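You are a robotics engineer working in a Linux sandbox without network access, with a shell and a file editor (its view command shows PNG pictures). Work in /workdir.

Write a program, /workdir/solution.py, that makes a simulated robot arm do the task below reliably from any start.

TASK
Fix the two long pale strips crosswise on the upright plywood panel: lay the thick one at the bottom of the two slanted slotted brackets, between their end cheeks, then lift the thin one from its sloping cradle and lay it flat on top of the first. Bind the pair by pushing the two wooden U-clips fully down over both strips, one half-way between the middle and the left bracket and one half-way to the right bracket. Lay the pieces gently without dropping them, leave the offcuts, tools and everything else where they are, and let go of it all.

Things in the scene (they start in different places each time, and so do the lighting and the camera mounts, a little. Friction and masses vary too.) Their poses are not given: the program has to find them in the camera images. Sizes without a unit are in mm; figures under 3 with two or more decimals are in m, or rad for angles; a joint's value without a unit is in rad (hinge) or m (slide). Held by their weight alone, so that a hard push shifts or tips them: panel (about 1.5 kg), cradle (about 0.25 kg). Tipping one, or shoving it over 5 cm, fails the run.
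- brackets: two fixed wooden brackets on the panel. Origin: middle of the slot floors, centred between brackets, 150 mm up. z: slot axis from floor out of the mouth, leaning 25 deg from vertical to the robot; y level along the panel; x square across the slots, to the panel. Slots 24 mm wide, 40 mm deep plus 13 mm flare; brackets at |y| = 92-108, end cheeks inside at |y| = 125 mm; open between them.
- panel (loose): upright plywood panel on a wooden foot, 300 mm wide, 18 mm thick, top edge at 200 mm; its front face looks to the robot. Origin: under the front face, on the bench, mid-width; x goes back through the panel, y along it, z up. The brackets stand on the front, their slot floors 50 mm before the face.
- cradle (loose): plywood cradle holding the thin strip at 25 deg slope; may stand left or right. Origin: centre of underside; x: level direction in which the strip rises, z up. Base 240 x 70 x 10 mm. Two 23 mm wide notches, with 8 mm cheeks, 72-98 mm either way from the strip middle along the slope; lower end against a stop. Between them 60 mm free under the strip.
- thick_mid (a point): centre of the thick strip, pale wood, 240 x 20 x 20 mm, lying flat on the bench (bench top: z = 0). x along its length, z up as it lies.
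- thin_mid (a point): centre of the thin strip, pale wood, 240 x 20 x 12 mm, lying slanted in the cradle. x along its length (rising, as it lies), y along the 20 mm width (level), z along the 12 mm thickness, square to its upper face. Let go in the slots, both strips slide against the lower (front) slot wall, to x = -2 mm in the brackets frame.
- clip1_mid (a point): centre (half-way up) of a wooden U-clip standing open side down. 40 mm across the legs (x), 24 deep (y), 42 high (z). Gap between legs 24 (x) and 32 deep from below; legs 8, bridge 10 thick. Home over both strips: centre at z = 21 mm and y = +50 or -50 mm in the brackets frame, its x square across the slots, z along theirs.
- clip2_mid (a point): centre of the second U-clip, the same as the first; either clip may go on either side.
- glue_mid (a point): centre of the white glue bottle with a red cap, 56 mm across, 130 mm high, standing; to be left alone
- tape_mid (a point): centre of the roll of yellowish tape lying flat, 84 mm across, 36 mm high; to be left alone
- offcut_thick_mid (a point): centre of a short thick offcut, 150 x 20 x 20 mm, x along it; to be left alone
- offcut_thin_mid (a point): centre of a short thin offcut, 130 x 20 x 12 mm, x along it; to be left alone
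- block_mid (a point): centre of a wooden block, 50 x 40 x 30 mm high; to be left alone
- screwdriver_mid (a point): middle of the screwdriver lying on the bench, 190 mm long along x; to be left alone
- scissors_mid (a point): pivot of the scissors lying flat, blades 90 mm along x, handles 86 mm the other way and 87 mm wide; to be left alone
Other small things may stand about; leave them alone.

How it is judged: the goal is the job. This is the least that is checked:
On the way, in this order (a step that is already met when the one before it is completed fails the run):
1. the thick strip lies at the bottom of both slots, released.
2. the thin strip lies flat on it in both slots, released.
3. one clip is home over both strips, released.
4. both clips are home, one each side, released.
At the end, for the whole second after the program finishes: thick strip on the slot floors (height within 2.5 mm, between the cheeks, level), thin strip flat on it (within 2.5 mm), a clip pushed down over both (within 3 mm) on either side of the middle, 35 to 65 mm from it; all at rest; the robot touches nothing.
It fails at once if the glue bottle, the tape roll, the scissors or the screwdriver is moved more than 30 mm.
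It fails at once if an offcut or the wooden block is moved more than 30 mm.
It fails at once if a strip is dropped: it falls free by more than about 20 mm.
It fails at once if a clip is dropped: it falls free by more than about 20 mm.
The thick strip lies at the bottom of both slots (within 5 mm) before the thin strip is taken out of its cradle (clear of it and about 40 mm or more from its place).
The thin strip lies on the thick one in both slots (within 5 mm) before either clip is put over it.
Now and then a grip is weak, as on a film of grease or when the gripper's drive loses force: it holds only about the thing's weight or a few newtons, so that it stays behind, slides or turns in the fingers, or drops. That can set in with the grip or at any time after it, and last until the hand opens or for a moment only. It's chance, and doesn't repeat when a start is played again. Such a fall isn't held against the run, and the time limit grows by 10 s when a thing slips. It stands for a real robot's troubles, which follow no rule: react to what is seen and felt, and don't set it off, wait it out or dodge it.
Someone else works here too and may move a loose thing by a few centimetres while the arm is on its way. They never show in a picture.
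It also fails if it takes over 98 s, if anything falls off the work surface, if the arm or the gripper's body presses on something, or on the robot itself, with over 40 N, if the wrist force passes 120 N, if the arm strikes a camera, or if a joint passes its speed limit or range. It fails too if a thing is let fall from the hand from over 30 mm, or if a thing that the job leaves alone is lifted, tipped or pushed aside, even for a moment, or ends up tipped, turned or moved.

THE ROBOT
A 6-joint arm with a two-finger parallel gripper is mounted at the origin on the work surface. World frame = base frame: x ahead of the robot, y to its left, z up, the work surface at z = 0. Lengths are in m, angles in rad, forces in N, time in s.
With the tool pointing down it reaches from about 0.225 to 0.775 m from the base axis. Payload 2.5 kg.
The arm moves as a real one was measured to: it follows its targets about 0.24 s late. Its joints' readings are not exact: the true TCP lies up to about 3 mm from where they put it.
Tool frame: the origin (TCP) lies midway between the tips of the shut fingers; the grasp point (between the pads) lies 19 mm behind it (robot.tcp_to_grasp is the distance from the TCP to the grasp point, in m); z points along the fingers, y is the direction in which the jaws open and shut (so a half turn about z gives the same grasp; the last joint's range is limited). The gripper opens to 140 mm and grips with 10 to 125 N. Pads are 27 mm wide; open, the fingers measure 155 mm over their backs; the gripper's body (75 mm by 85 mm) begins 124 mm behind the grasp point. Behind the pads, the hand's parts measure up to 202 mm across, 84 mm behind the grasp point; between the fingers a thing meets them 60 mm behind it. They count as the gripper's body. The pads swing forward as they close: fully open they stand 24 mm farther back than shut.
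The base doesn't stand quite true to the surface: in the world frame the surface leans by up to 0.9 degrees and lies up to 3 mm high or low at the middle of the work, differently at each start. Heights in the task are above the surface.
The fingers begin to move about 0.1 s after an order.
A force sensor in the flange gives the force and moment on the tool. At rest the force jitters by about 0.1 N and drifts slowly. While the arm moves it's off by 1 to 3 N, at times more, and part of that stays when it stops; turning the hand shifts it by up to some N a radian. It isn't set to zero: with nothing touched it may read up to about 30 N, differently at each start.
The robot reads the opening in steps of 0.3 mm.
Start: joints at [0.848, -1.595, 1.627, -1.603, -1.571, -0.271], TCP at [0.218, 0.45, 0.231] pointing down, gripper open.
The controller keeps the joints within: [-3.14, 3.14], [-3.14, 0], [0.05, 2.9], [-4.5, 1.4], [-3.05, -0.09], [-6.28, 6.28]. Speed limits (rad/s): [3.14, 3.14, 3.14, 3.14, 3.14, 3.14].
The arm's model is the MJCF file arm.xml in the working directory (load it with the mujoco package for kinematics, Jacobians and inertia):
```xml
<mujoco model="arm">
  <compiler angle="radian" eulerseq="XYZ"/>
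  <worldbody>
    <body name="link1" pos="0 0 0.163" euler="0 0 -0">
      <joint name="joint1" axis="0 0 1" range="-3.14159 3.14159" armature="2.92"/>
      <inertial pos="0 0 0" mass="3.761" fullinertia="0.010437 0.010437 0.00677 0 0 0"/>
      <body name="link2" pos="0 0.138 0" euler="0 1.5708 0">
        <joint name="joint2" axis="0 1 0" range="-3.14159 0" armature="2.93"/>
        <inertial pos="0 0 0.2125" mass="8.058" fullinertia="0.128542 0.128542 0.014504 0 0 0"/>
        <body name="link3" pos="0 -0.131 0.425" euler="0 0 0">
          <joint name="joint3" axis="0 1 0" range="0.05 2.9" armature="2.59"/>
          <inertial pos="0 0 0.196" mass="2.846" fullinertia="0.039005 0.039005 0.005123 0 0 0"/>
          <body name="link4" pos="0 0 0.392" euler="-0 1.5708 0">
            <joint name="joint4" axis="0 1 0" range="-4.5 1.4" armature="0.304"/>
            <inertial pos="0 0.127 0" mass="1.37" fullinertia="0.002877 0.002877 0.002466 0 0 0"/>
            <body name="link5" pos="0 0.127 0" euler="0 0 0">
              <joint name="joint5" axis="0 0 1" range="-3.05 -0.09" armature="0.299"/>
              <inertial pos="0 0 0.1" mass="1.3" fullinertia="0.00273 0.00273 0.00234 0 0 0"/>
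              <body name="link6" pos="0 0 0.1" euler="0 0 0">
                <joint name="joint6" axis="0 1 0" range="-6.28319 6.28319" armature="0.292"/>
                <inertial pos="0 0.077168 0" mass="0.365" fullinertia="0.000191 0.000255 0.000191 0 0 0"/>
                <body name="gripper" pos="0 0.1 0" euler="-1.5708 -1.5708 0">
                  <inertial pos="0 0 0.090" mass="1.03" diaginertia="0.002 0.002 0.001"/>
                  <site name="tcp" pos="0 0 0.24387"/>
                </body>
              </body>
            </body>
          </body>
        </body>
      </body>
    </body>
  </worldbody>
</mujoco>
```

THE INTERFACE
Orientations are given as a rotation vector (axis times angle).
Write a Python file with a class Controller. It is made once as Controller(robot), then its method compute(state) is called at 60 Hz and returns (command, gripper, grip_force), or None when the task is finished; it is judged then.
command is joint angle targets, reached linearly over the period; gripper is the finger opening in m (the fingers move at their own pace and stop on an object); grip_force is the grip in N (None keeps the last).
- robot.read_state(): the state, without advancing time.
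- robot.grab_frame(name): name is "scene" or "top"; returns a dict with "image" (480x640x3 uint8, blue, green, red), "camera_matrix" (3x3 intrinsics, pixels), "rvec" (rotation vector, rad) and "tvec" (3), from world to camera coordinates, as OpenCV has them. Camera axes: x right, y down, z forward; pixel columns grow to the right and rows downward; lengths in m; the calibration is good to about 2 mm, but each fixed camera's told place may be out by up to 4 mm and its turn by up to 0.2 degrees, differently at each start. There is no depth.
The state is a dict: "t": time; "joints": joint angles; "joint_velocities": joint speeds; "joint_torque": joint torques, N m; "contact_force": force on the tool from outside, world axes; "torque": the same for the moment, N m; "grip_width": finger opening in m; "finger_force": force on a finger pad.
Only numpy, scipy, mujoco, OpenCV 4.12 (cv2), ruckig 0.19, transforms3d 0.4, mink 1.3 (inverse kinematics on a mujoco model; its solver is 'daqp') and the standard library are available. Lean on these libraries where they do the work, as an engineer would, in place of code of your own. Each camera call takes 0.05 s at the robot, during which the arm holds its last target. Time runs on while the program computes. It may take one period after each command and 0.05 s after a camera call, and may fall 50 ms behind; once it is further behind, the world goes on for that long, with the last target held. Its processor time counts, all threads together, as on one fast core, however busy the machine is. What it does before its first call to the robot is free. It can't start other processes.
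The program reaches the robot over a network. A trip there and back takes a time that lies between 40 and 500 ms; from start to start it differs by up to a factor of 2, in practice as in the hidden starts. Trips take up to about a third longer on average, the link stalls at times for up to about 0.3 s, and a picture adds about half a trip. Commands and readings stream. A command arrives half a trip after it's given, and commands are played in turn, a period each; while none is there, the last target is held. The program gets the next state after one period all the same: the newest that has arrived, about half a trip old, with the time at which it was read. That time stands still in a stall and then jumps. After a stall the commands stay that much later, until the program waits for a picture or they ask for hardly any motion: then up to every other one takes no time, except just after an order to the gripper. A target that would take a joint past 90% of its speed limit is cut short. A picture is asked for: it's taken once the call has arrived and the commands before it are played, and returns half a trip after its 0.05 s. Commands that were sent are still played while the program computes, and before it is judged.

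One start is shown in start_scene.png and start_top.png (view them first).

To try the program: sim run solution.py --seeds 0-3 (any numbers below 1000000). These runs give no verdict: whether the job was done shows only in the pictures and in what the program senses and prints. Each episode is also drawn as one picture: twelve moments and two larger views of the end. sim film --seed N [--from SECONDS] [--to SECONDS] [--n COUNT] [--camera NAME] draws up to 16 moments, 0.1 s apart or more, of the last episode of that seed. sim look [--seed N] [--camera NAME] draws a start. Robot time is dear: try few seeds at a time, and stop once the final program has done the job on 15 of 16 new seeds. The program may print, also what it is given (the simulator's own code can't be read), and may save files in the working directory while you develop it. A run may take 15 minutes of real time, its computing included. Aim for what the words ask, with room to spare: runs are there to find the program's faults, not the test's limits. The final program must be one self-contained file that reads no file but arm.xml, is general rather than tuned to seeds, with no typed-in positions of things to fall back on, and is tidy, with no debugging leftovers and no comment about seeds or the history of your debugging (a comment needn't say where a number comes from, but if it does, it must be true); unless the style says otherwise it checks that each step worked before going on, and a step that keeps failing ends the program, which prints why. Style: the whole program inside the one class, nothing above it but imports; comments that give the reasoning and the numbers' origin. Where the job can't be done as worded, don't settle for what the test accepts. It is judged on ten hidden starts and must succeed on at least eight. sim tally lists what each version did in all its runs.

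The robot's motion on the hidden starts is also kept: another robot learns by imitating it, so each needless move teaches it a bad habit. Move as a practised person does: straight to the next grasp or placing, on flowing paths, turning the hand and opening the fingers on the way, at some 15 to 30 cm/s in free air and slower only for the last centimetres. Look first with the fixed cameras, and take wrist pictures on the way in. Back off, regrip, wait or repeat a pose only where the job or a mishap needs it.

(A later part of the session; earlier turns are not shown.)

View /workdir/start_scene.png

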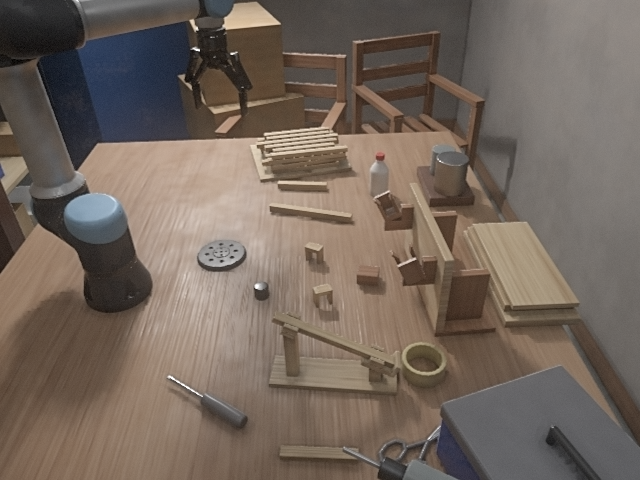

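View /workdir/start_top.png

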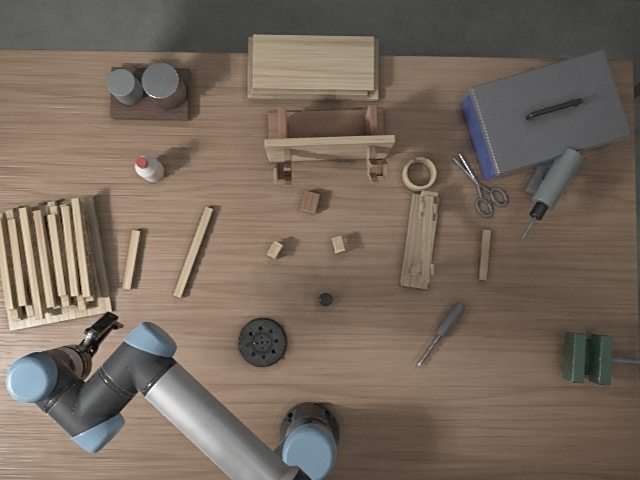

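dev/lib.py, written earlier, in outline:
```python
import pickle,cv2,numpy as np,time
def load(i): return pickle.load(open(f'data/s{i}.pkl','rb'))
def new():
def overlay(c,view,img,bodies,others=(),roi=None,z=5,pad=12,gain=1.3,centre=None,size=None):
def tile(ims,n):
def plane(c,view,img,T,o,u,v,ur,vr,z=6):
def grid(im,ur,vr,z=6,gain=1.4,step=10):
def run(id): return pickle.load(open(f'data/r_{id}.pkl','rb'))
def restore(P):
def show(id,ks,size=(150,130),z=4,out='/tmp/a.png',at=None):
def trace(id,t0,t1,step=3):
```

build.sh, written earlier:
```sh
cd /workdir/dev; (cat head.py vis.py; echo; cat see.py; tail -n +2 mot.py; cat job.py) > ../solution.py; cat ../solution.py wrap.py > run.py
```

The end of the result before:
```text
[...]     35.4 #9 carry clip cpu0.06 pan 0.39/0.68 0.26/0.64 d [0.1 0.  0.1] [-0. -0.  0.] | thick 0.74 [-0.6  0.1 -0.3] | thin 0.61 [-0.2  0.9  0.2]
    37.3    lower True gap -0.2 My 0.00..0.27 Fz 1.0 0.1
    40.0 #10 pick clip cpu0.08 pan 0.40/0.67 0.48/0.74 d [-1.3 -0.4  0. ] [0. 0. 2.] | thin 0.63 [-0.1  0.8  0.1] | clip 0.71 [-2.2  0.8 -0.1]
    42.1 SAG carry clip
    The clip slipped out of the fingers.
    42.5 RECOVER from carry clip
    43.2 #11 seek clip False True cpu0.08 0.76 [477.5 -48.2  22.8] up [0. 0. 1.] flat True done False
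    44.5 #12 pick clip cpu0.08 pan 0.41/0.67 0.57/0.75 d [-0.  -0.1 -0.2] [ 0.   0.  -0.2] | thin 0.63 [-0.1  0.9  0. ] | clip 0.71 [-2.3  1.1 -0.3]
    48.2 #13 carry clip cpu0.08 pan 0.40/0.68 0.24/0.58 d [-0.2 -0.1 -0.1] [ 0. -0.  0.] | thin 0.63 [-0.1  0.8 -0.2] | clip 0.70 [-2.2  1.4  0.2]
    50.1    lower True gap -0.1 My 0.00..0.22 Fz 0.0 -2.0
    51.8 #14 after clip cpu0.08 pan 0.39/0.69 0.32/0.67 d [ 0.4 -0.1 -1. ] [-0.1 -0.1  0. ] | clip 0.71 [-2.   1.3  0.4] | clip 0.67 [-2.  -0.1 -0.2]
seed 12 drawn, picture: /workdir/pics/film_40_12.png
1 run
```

```bash
cd /workdir; cat > dev/inject.py <<'E'

_Logged=Controller
class Controller(_Logged):
    _t0=None
    def compute(s,state):
        r=super().compute(state)
        if r is None: return r
        if not hasattr(s,'_plan'): s._plan={k:np.random.default_rng().uniform(*v) for k,v in PLAN.items()}
        for k,d in list(s._plan.items()):
            if s.held is s.pieces[k]:
                if s._t0 is None: s._t0=state['t']
                if state['t']>s._t0+d:
                    if state['t']>s._t0+d+.15: del s._plan[k];s._t0=None;s.say('INJECTED %.1f'%d)
                    return r[0],s.grip.width+.008,r[2]
        if s.held is None: s._t0=None
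        if STOP and all(p.done for p in s.pieces[:STOP]) and s.pieces[STOP-1].checked: s.dump();return None
        return r
E
cat > dev/inj.sh <<'E'
cd /workdir; sh dev/build.sh; (cat dev/run.py; echo "PLAN=$1;STOP=$2"; cat dev/inject.py) > dev/inj.py; sim run dev/inj.py --seeds $3 | grep -v -e "$4" -e survey -e drawn -e SAG | cut -c 1-170
E
sh dev/inj.sh "{2:(.7,2.6),3:(.7,2.6)}" 0 13-16 "\(pick\|carry\) thi"
```

```text
seed 13: stopped at 35.90 s: the program stopped with an error, or used up its computing time (35.9 s, 2.98 s of it while the program computed)
  peaks (forces smoothed over 0.04 s; joint_speed as a share of its limit): {'wrist_N': 14.29, 'joint_speed': 0.59}; upsets: ['thick_strip was moved 32 mm at 4.3 s']
  printed:
    Traceback (most recent call last):
      File "/workdir/dev/inj.py", line 1147, in compute
        r=super().compute(state)
      File "/workdir/dev/inj.py", line 1103, in compute
        try: r=super().compute(state)
               ~~~~~~~~~~~~~~~^^^^^^^
      File "/workdir/dev/inj.py", line 64, in compute
        next(self.script)
        ~~~~^^^^^^^^^^^^^
      File "/workdir/dev/inj.py", line 1080, in job
        yield from self.place(piece) if self.grip.new_top is None else self.set_down(piece)
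      File "/workdir/dev/inj.py", line 1017, in set_down
        spots = self.free_spots + [here[:2, 3]] * (here[2, :3] @ top < 0.5)
                                  ~~~~~~~~~~~~~~^~~~~~~~~~~~~~~~~~~~~~~~~~~
    TypeError: can't multiply sequence by non-int of type 'numpy.bool'
    log 986651
    12.6    lower True gap -0.4 My 0.00..0.13 Fz 0.2 2.1
    21.4    lower True gap 0.1 My 0.00..0.08 Fz 1.4 3.6
    24.1 #5 pick clip cpu0.09 pan 0.46/0.70 0.47/0.67 d [ 0.9 -1.4  0.2] [0.  0.  0.5] | thick 0.69 [-0.1 -0.2  0.1] | thin 0.60 [ 0.6 -0.2  0. ]
    27.1 INJECTED 1.0
    27.9 #6 carry clip cpu0.07 pan 0.50/0.71 0.03/0.32 d [-3.8 -0.  10.3] [ 0.   0.1 -0. ] | thick 0.73 [-0.2 -0.   0.1] | thin 0.56 [ 0.6 -0.4  0.1]
    The clip slipped out of the fingers.
    27.9 RECOVER from carry clip
    28.6 #7 seek clip False False cpu0.09 0.32 [465.4  73.2  21.2] up [-0.  0.  1.] flat True done False
    31.1 #8 seek clip True True cpu0.68 0.67 [649.7  84.5  20.3] up [1. 0. 0.] flat True done False
    34.2 #9 pick clip cpu0.09 pan 0.49/0.70 0.56/0.67 d [-0.5  2.  -0.7] [-0.  -0.   0.6] | thick 0.75 [-0.4  0.2  0.2] | thin 0.60 [ 0.6 -0.3  0.2]
    35.9 grip cost 4.6 [0. 0. 1.] [ 0.6 -0.4 -0.7]
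seed 14: stopped at 38.47 s: the program stopped with an error, or used up its computing time (38.47 s, 3.09 s of it while the program computed)
  peaks (forces smoothed over 0.04 s; joint_speed as a share of its limit): {'wrist_N': 12.38, 'joint_speed': 0.59}
  printed:
    Traceback (most recent call last):
      File "/workdir/dev/inj.py", line 1147, in compute
        r=super().compute(state)
      File "/workdir/dev/inj.py", line 1103, in compute
        try: r=super().compute(state)
               ~~~~~~~~~~~~~~~^^^^^^^
      File "/workdir/dev/inj.py", line 64, in compute
        next(self.script)
        ~~~~^^^^^^^^^^^^^
      File "/workdir/dev/inj.py", line 1080, in job
        yield from self.place(piece) if self.grip.new_top is None else self.set_down(piece)
      File "/workdir/dev/inj.py", line 1017, in set_down
        spots = self.free_spots + [here[:2, 3]] * (here[2, :3] @ top < 0.5)
                                  ~~~~~~~~~~~~~~^~~~~~~~~~~~~~~~~~~~~~~~~~~
    TypeError: can't multiply sequence by non-int of type 'numpy.bool'
    log 872528
    9.5    lower True gap 1.2 My 0.00..0.06 Fz 1.8 3.8
    17.9    lower True gap 0.1 My -0.01..0.03 Fz 1.9 4.4
    19.8 #5 pick clip cpu0.09 pan 0.47/0.72 0.44/0.60 d [ 4.4 -1.3  0. ] [ 0.   0.  -2.4] | thick 0.70 [-0.7 -0.8 -0.3] | thin 0.63 [ 0.2  0.2 -0.1]
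    23.6 #6 carry clip cpu0.07 pan 0.48/0.72 0.31/0.67 d [-0.   0.   0.2] [-0.  0.  0.] | thick 0.69 [-0.7 -0.7 -0.3] | thin 0.58 [ 0.2  0.2 -0.2]
    23.7 INJECTED 1.6
    25.2    lower True gap 0.9 My 0.00..0.24 Fz 0.0 2.9
    27.5 #7 pick clip cpu0.08 pan 0.46/0.70 0.48/0.67 d [ 3.7 -0.8 -0. ] [0.  0.  0.6] | thin 0.66 [ 0.2  0.3 -0.3] | clip 0.74 [-2.   0.1 -0.4]
    30.6 INJECTED 1.4
    31.0 #8 carry clip cpu0.08 pan 0.46/0.70 0.16/0.38 d [ 1.5  0.1 17.7] [ 0.  -0.6 -0. ] | thin 0.61 [ 0.3  0.3 -0.4] | clip 0.73 [-2.1  0.1 -0.5]
    The clip slipped out of the fingers.
    31.4 RECOVER from carry clip
    31.9 #9 seek clip False False cpu0.09 0.38 [462.1 -84.   21.7] up [ 0. -0.  1.] flat True done False
    34.0 #10 seek clip True True cpu0.68 0.74 [489.3 -96.7  13.2] up [ 0.  1. -0.] flat True done False
    37.0 #11 pick clip cpu0.09 pan 0.47/0.70 0.76/0.79 d [-0.8 -0.9 -0.5] [0.  0.  0.8] | thin 0.65 [ 0.2  0.2 -0.4] | clip 0.75 [-2.1  0.1 -0.5]
    38.4 grip cost 4.6 [0. 0. 1.] [ 0.7  0.2 -0.7]
seed 15: stopped at 36.34 s: the program stopped with an error, or used up its computing time (36.34 s, 2.96 s of it while the program computed)
  peaks (forces smoothed over 0.04 s; joint_speed as a share of its limit): {'wrist_N': 14.89, 'joint_speed': 0.55}
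  printed:
    Traceback (most recent call last):
      File "/workdir/dev/inj.py", line 1147, in compute
        r=super().compute(state)
      File "/workdir/dev/inj.py", line 1103, in compute
        try: r=super().compute(state)
               ~~~~~~~~~~~~~~~^^^^^^^
      File "/workdir/dev/inj.py", line 64, in compute
        next(self.script)
        ~~~~^^^^^^^^^^^^^
      File "/workdir/dev/inj.py", line 1080, in job
        yield from self.place(piece) if self.grip.new_top is None else self.set_down(piece)
      File "/workdir/dev/inj.py", line 1017, in set_down
        spots = self.free_spots + [here[:2, 3]] * (here[2, :3] @ top < 0.5)
                                  ~~~~~~~~~~~~~~^~~~~~~~~~~~~~~~~~~~~~~~~~~
    TypeError: can't multiply sequence by non-int of type 'numpy.bool'
    log 892511
    13.2    lower True gap -5.7 My 0.00..0.25 Fz 1.8 1.5
    22.7    lower True gap -0.9 My -0.01..0.03 Fz 1.4 2.2
    25.0 #5 pick clip cpu0.10 pan 0.37/0.68 0.46/0.60 d [ 2.  -0.7  0.1] [ 0.  -0.  -3.3] | thick 0.76 [-0.4 -0.3 -0.1] | thin 0.58 [ 0.6 -0.1 -0.2]
    28.1 INJECTED 1.2
    28.8 #6 carry clip cpu0.08 pan 0.41/0.68 0.01/0.34 d [ 1.2  0.  12.3] [ 0.  -0.2  0. ] | thick 0.74 [-0.4 -0.5 -0.1] | thin 0.53 [ 0.5  0.  -0.3]
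    The clip slipped out of the fingers.
    28.8 RECOVER from carry clip
    29.5 #7 seek clip False False cpu0.09 0.34 [451.7  79.3  19.9] up [0. 0. 1.] flat True done False
    31.9 #8 seek clip True True cpu0.64 0.76 [540.3  21.1  10.9] up [-0.  1.  0.] flat True done False
    34.8 #9 pick clip cpu0.09 pan 0.41/0.68 0.57/0.72 d [ 0.8  0.9 -0.4] [-0. -0. -0.] | thick 0.76 [-0.5 -0.4 -0.2] | thin 0.58 [ 0.6  0.  -0.3]
    36.3 grip cost 4.6 [-0. -0.  1.] [ 0.2 -0.7 -0.7]
seed 16: stopped at 34.80 s: the program stopped with an error, or used up its computing time (34.8 s, 2.99 s of it while the program computed)
  peaks (forces smoothed over 0.04 s; joint_speed as a share of its limit): {'wrist_N': 14.72, 'joint_speed': 0.58}; upsets: ['thick_strip was moved 20 mm at 4.3 s']
  printed:
    Traceback (most recent call last):
      File "/workdir/dev/inj.py", line 1147, in compute
        r=super().compute(state)
      File "/workdir/dev/inj.py", line 1103, in compute
        try: r=super().compute(state)
               ~~~~~~~~~~~~~~~^^^^^^^
      File "/workdir/dev/inj.py", line 64, in compute
        next(self.script)
        ~~~~^^^^^^^^^^^^^
      File "/workdir/dev/inj.py", line 1080, in job
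        yield from self.place(piece) if self.grip.new_top is None else self.set_down(piece)
      File "/workdir/dev/inj.py", line 1017, in set_down
        spots = self.free_spots + [here[:2, 3]] * (here[2, :3] @ top < 0.5)
                                  ~~~~~~~~~~~~~~^~~~~~~~~~~~~~~~~~~~~~~~~~~
    TypeError: can't multiply sequence by non-int of type 'numpy.bool'
    log 910226
    12.1    lower True gap 1.4 My 0.00..0.09 Fz 1.0 1.0
    21.2    lower True gap 1.0 My -0.03..0.04 Fz 1.6 4.0
    23.4 #5 pick clip cpu0.09 pan 0.44/0.71 0.53/0.69 d [ 1.2 -0.1  0.3] [ 0.  -0.  -0.6] | thick 0.57 [1.  0.5 0.2] | thin 0.69 [-0.4  0.  -0. ]
    27.0 #6 carry clip cpu0.07 pan 0.44/0.71 0.16/0.41 d [ 0.  -0.  14.1] [ 0.  -0.3  0. ] | thick 0.54 [0.8 0.5 0.4] | thin 0.68 [-0.7 -0.1 -0.1]
    27.1 INJECTED 1.5
    The clip slipped out of the fingers.
    27.5 RECOVER from carry clip
    28.1 #7 seek clip False False cpu0.09 0.41 [456.4  93.5  22.3] up [ 0. -0.  1.] flat True done False
    30.5 #8 seek clip True True cpu0.69 0.76 [375.5  81.4  22.1] up [-0.  0. -1.] flat True done False
    33.1 #9 pick clip cpu0.08 pan 0.47/0.71 0.66/0.77 d [ 0.1  0.3 -0.1] [ 0.  -0.   0.9] | thick 0.55 [1.1 0.5 0.4] | thin 0.69 [-0.4  0.1 -0.3]
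    34.8 grip cost 4.6 [-0.  1. -0.] [-0.4  0.6 -0.7]
4 run
```

```bash
cd /workdir/dev; sed -i 's/spots = self.free_spots + \[here\[:2, 3\]\] \* (here\[2, :3\] @ top < 0.5)/spots = self.free_spots + ([here[:2, 3]] if here[2, :3] @ top < 0.5 else [])/' job.py; python -c "
from lib import *
print(*run('892511')['msg'][:9],sep='\n')"; sh inj.sh "{2:(.5,1.9),3:(.5,1.9)}" 0 13-16 "\(pick\|carry\) thi"
```

```text
0.3 survey panel 0.67 cradle 0.67 thick 0.75 thin 0.73 clip 0.70 clip 0.71 block 0.00 bottle 0.00
5.5 #1 pick thick cpu0.10 pan 0.42/0.67 0.64/0.72 d [ 1.2 -0.5 -0.6] [-0.  0.  0.]
10.4 #2 carry thick cpu0.08 pan 0.39/0.68 0.37/0.56 d [-0.1  0.  -0.2] [ 0.  -0.1  0. ]
13.2    lower True gap -5.7 My 0.00..0.25 Fz 1.8 1.5
16.5 #3 pick thin cpu0.21 pan 0.44/0.70 0.00/0.71 d [ 1.5 -1.   1. ] [-0.2  0.   0.2] | thick 0.58 [ 0.3  0.4 -0.2]
20.9 #4 carry thin cpu0.08 pan 0.38/0.67 0.42/0.49 d [ 0.2 -0.   2.4] [ 0.  -0.1  0. ] | thick 0.51 [ 0.2 -0.4 -0.1]
22.7    lower True gap -0.9 My -0.01..0.03 Fz 1.4 2.2
25.0 #5 pick clip cpu0.10 pan 0.37/0.68 0.46/0.60 d [ 2.  -0.7  0.1] [ 0.  -0.  -3.3] | thick 0.76 [-0.4 -0.3 -0.1] | thin 0.58 [ 0.6 -0.1 -0.2]
28.1 INJECTED 1.2
seed 13: ran (68.38 s, 3.56 s of it while the program computed)
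  peaks (forces smoothed over 0.04 s; joint_speed as a share of its limit): {'wrist_N': 23.22, 'joint_speed': 0.86}; upsets: ['thick_strip was moved 32 mm at 4.3 s']
  printed:
    log 022249
    12.5    lower True gap -0.3 My 0.00..0.13 Fz 0.4 2.6
    20.9    lower True gap 4.5 My 0.00..0.11 Fz 1.5 -0.4
    23.5 #5 pick clip cpu0.09 pan 0.48/0.70 0.44/0.68 d [ 1.2 -1.1 -0. ] [0.  0.  0.3] | thick 0.74 [-0.2 -0.   0.1] | thin 0.64 [ 0.5 -0.6  0. ]
    27.4 #6 carry clip cpu0.07 pan 0.48/0.71 0.29/0.67 d [-0.2  0.  -0.3] [-0. -0.  0.] | thick 0.72 [-0.2 -0.3  0.2] | thin 0.60 [ 0.6 -0.8  0. ]
    27.5 INJECTED 1.6
    29.1    lower True gap 0.6 My 0.00..0.26 Fz 0.7 4.2
    31.4 #7 pick clip cpu0.10 pan 0.47/0.69 0.55/0.73 d [ 0.6 -1.6 -0.1] [0.  0.  0.3] | thin 0.60 [ 0.5 -0.5  0.2] | clip 0.77 [-1.8 -0.4 -0.1]
    34.5 INJECTED 1.3
    35.1 #8 carry clip cpu0.07 pan 0.49/0.71 0.02/0.19 d [ 0.3 -0.  16.6] [-0.   0.1  0. ] | thin 0.61 [ 0.7 -0.5  0.2] | clip 0.76 [-1.8 -0.5 -0.1]
    The clip slipped out of the fingers.
    35.1 RECOVER from carry clip
    35.8 #9 seek clip False False cpu0.09 0.19 [471.2 -92.5  20.5] up [0. 0. 1.] flat True done False
    38.2 #10 seek clip True True cpu0.70 0.64 [653.6  22.5  11.9] up [0. 1. 0.] flat True done False
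    41.6 #11 pick clip cpu0.09 pan 0.50/0.70 0.46/0.63 d [-0.7 -0.2  0. ] [ 0.  -0.  -0.2] | thin 0.62 [ 0.6 -0.4  0.3] | clip 0.78 [-1.8 -0.5 -0.1]
    43.1 grip cost 9.6 [0. 1. 0.] [ 0.7 -0.2 -0.7]
    46.8    lower True gap 1.7 My -0.01..0.04 Fz 1.1 3.6
    50.7 #12 pick clip cpu0.07 pan 0.50/0.70 0.75/0.81 d [-0.5 -0.3 -0.1] [ 0.  -0.   0.3] | thin 0.62 [ 0.5 -0.4  0.3] | clip 0.77 [-1.8 -0.6 -0.2]
    52.1 grip cost 4.6 [-0. -0.  1.] [ 0.4  0.6 -0.7]
    56.7    lower True gap 1.5 My -0.05..0.02 Fz 1.2 4.4
    59.2 #13 pick clip cpu0.07 pan 0.50/0.70 0.47/0.66 d [-0.5  0.4 -0.1] [0.  0.  2.1] | thin 0.61 [ 0.6 -0.5  0.3] | clip 0.77 [-1.8 -0.6 -0.2]
    62.9 #14 carry clip cpu0.06 pan 0.49/0.70 0.23/0.57 d [-0.1  0.1 -0.4] [-0.  0.  0.] | thin 0.55 [ 0.2 -0.4  0.5] | clip 0.76 [-1.9 -0.7 -0.1]
    65.0    lower True gap -1.3 My 0.00..0.10 Fz 1.2 6.0
    66.9 #15 after clip cpu0.07 pan 0.45/0.69 0.30/0.51 d [ 2.  -0.7 -0.8] [1.6 0.  0.8] | clip 0.75 [-1.7 -0.8  0.1] | clip 0.51 [-0.9 -0.2 -0.4]
seed 14: ran (38.24 s, 2.9 s of it while the program computed)
  peaks (forces smoothed over 0.04 s; joint_speed as a share of its limit): {'wrist_N': 16.06, 'joint_speed': 0.58}
  printed:
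    log 938852
    10.3    lower True gap -6.5 My 0.00..0.25 Fz 3.4 2.7
    18.7    lower True gap 0.2 My -0.03..0.01 Fz 1.8 0.7
    20.8 #5 pick clip cpu0.09 pan 0.47/0.71 0.42/0.57 d [ 4.8 -1.3  0. ] [ 0.  -0.  -1.8] | thick 0.63 [-0.6 -0.4 -0.4] | thin 0.63 [ 0.1  0.3 -0.1]
    24.2 #6 carry clip cpu0.07 pan 0.48/0.72 0.31/0.66 d [ 0. -0. -0.] [-0. -0.  0.] | thick 0.65 [-0.5 -0.6 -0.5] | thin 0.57 [ 0.1  0.4 -0.1]
    24.4 INJECTED 1.9
    The clip slipped out of the fingers.
    24.8 RECOVER from lower clip
    25.3 #7 seek clip False False cpu0.09 0.66 [478.1  57.   20.8] up [ 0. -0.  1.] flat True done False
    27.6 #8 seek clip True True cpu0.65 0.77 [620.6 106.6 168.4] up [ 0.4 -0.   0.9] flat False done True
    30.2 #9 pick clip cpu0.08 pan 0.47/0.70 0.45/0.67 d [ 3.4 -1.  -0. ] [0.  0.  0.8] | thin 0.66 [ 0.1  0.5 -0.2] | clip 0.77 [-2.   0.8 -0.5]
    33.7 #10 carry clip cpu0.07 pan 0.48/0.70 0.32/0.59 d [-0.3 -0.1 -0.3] [0. 0. 0.] | thin 0.60 [ 0.1  0.5 -0.2] | clip 0.78 [-1.9  0.9 -0.4]
    33.8 INJECTED 1.6
    35.4    lower True gap 1.2 My 0.00..0.08 Fz 1.7 3.7
    36.8 #11 after clip cpu0.08 pan 0.44/0.71 0.36/0.60 d [-0.5  0.3 -1.3] [0.1 0.  0.1] | clip 0.74 [-1.9  0.8 -0.7] | clip 0.60 [-2.3  0.1 -0.2]
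seed 15: ran (34.56 s, 3.43 s of it while the program computed)
  peaks (forces smoothed over 0.04 s; joint_speed as a share of its limit): {'wrist_N': 18.24, 'joint_speed': 0.55}
  printed:
    log 004932
    12.6    lower True gap -0.4 My 0.00..0.09 Fz 1.2 0.9
    21.9    lower True gap -0.3 My -0.01..0.04 Fz 0.9 4.5
    24.2 #5 pick clip cpu0.09 pan 0.37/0.68 0.45/0.60 d [ 1.7 -0.9  0.2] [ 0.  -0.  -0.8] | thick 0.73 [-0.4  0.  -0.2] | thin 0.53 [ 0.5 -0.2 -0.3]
    26.8 INJECTED 0.9
    The clip slipped out of the fingers.
    27.3 RECOVER from carry clip
    28.0 #6 seek clip False False cpu0.09 0.60 [451.4  79.1  19.9] up [0. 0. 1.] flat True done False
    30.4 #7 seek clip True False cpu0.72 0.60 [451.4  79.1  19.9] up [0. 0. 1.] flat True done False
    32.0 #8 seek clip True False cpu0.63 0.60 [451.4  79.1  19.9] up [0. 0. 1.] flat True done False
    Giving up: the clip can't be found.
seed 16: stopped at 40.08 s: the arm or the gripper's body pressed on something with over 40 N (40.08 s, 2.91 s of it while the program computed)
  peaks (forces smoothed over 0.04 s; joint_speed as a share of its limit): {'wrist_N': 26.59, 'joint_speed': 0.72}; upsets: ['thick_strip was moved 20 mm at 4.3 s']
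  printed:
    log 036416
    12.1    lower True gap 1.3 My 0.00..0.09 Fz 0.3 -1.2
    21.1    lower True gap 0.9 My -0.04..0.03 Fz 1.3 1.1
    23.3 #5 pick clip cpu0.09 pan 0.45/0.72 0.53/0.69 d [ 1.1 -0.   0.3] [ 0.   0.  -0.7] | thick 0.55 [0.7 0.5 0.2] | thin 0.60 [-0.1 -0.2  0.1]
    26.2 INJECTED 1.1
    The clip slipped out of the fingers.
    26.5 RECOVER from carry clip
    27.2 #6 seek clip False False cpu0.09 0.69 [456.4  93.5  22.2] up [ 0. -0.  1.] flat True done False
    29.5 #7 seek clip True True cpu0.64 0.69 [626.9 138.6  13.7] up [-0.  1.  0.] flat True done False
    32.7 #8 pick clip cpu0.08 pan 0.48/0.72 0.48/0.64 d [-0.2 -0.1 -0. ] [ 0.  -0.   0.9] | thick 0.57 [0.9 0.5 0.3] | thin 0.71 [-0.4  0.  -0. ]
    34.2 grip cost 9.6 [0. 1. 0.] [ 0.3  0.6 -0.7]
    37.9    lower True gap 2.5 My -0.08..0.03 Fz 1.2 0.5
4 run
```

```bash
cd /workdir; sim film --seed 16 --from 32 --to 40 --n 12; cd dev; python -c "
from lib import *
P=run('004932')['pics'][8];cv2.imwrite('/tmp/a.png',np.hstack([cv2.resize(P['frames']['top']['image'][90:330,180:480],None,fx=3,fy=3,interpolation=cv2.INTER_CUBIC),cv2.resize(P['frames']['scene']['image'][140:380,200:500],None,fx=3,fy=3,interpolation=cv2.INTER_CUBIC)]))
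contact('938852',6,110)" | head -30; ls data/r_036416*
```

View /tmp/a.png

```text
picture: /workdir/pics/part_0_16.png
lower thick strip 170
   -110 8.48 [ 0.32 -2.77 22.9 ] [ 0.21 -2.77 37.94] [0.   0.35 1.02] [ 0.07  0.03 -0.02] 19.4
   -104 8.58 [ 0.32 -2.77 16.89] [ 0.2  -2.76 31.95] [-0.44 -0.16 -0.04] [ 0.08  0.02 -0.01] 19.4
   -98 8.68 [ 0.32 -2.77 11.31] [ 0.21 -2.76 25.95] [0.13 0.06 0.57] [ 0.08  0.04 -0.01] 19.4
   -92 8.78 [ 0.33 -2.76  8.93] [ 0.23 -2.76 19.96] [-0.33 -0.1   1.37] [ 0.07  0.04 -0.01] 19.4
   -86 8.88 [ 0.33 -2.76  8.19] [ 0.18 -2.77 14.16] [-0.21  0.14  0.66] [ 0.08  0.03 -0.01] 19.4
   -80 8.98 [ 0.33 -2.76  7.39] [ 0.1  -2.78 10.4 ] [0.05 0.44 0.07] [ 0.09  0.03 -0.03] 19.4
   -74 9.08 [ 0.33 -2.76  6.59] [ 0.13 -2.78  8.79] [-0.62  0.12  0.51] [0.09 0.04 0.02] 19.4
   -68 9.18 [ 0.33 -2.76  5.79] [ 0.18 -2.77  7.8 ] [-0.26  0.31  0.98] [ 0.09  0.03 -0.  ] 19.4
   -62 9.28 [ 0.33 -2.76  4.99] [ 0.21 -2.77  7.02] [-0.03  0.15  1.35] [ 0.07  0.04 -0.01] 19.4
   -56 9.38 [ 0.33 -2.76  4.19] [ 0.25 -2.76  6.18] [-1.09 -0.01  2.59] [ 0.07  0.21 -0.  ] 19.4
   -50 9.48 [ 0.33 -2.76  3.39] [ 0.28 -2.75  5.43] [-0.5   0.33  3.16] [0.07 0.23 0.  ] 19.4
   -44 9.58 [ 0.33 -2.76  2.59] [ 0.27 -2.75  4.62] [-1.39  0.23  3.34] [ 0.07  0.23 -0.  ] 19.4
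   -38 9.68 [ 0.33 -2.76  1.79] [ 0.26 -2.75  3.82] [-0.63  0.17  3.15] [ 0.07  0.24 -0.01] 19.4
   -32 9.78 [ 0.33 -2.76  0.99] [ 0.27 -2.74  3.02] [-1.45 -0.12  3.03] [ 0.06  0.23 -0.02] 19.4
   -26 9.88 [ 0.33 -2.76  0.19] [ 0.28 -2.75  2.22] [-1.33  0.1   2.66] [ 0.08  0.2  -0.  ] 19.4
   -20 9.98 [ 0.33 -2.76 -0.61] [ 0.27 -2.75  1.42] [-1.35  0.37  3.01] [ 0.08  0.21 -0.02] 19.4
   -14 10.07 [ 0.33 -2.76 -1.41] [ 0.27 -2.74  0.69] [-0.99  0.27  2.46] [ 0.08  0.22 -0.02] 19.4
   -8 10.18 [ 0.33 -2.76 -2.21] [ 0.27 -2.74 -0.19] [-1.1   0.08  2.84] [ 0.08  0.22 -0.01] 19.4
   -2 10.28 [ 0.33 -2.76 -3.01] [ 0.27 -2.74 -0.98] [-0.85  0.13  2.92] [0.07 0.23 0.  ] 19.4
   4 10.38 [ 0.33 -2.76 -3.15] [ 0.27 -2.74 -1.78] [-1.38 -0.42  2.54] [0.07 0.22 0.  ] 19.4
   10 10.48 [ 0.33 -2.76 -3.15] [ 0.8  -2.73 -2.09] [-1.75 -0.13 12.71] [-0.    0.51 -0.  ] 18.7
   16 10.58 [ 0.33 -2.76 -3.04] [ 0.52 -2.73 -2.75] [0.24 0.09 1.23] [ 0.06 -0.06  0.01] 30.7
   22 10.68 [ 0.33 -2.73 -0.43] [ 0.33 -2.74 -3.08] [-0.16  0.06  1.87] [ 0.07 -0.09  0.  ] 35.9
lower thin strip 95
   -95 16.79 [-0.5  0.  72.5] [-0.87 -1.63 79.44] [0. 0. 0.] [0. 0. 0.] 18.4
   -89 17.25 [-0.45  0.07 71.18] [-0.58 -0.   72.45] [ 0.53 -0.3   0.74] [-0.05 -0.02  0.01] 18.4
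   -83 17.35 [-0.36  0.2  66.08] [-0.55  0.   72.37] [ 0.59 -0.15  0.91] [-0.05  0.01  0.01] 18.4
   -77 17.45 [-0.32  0.26 60.08] [-0.38  0.08 70.71] [ 0.91 -0.4   1.47] [-0.05 -0.01  0.01] 18.4
   -71 17.55 [-0.3   0.29 54.08] [-0.34  0.18 66.17] [ 0.26 -0.33  0.65] [-0.03 -0.02  0.01] 18.4
data/r_036416.pkl
```

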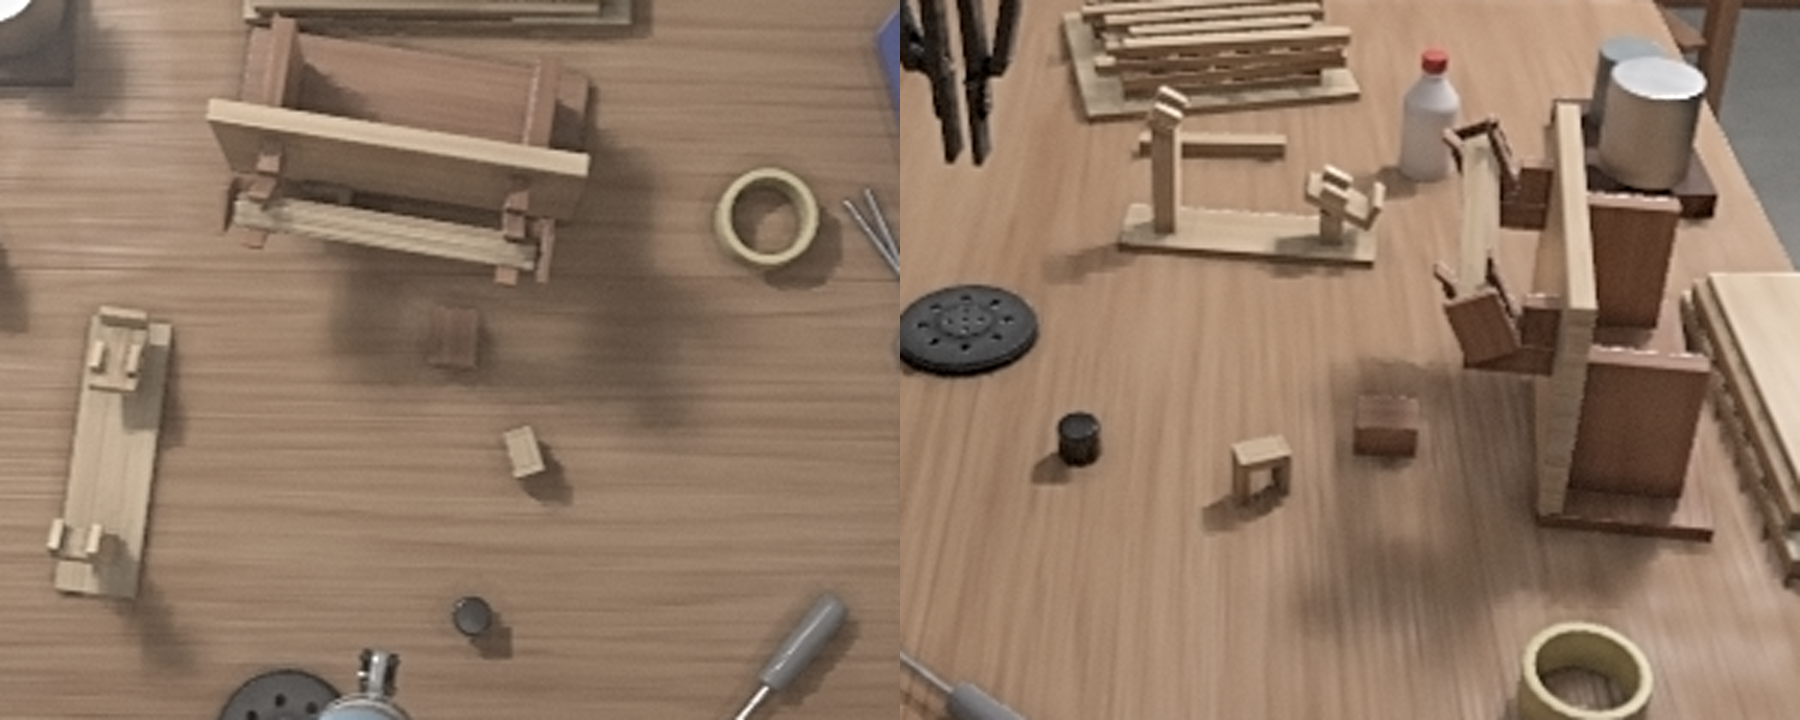

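View /workdir/pics/part_0_16.png

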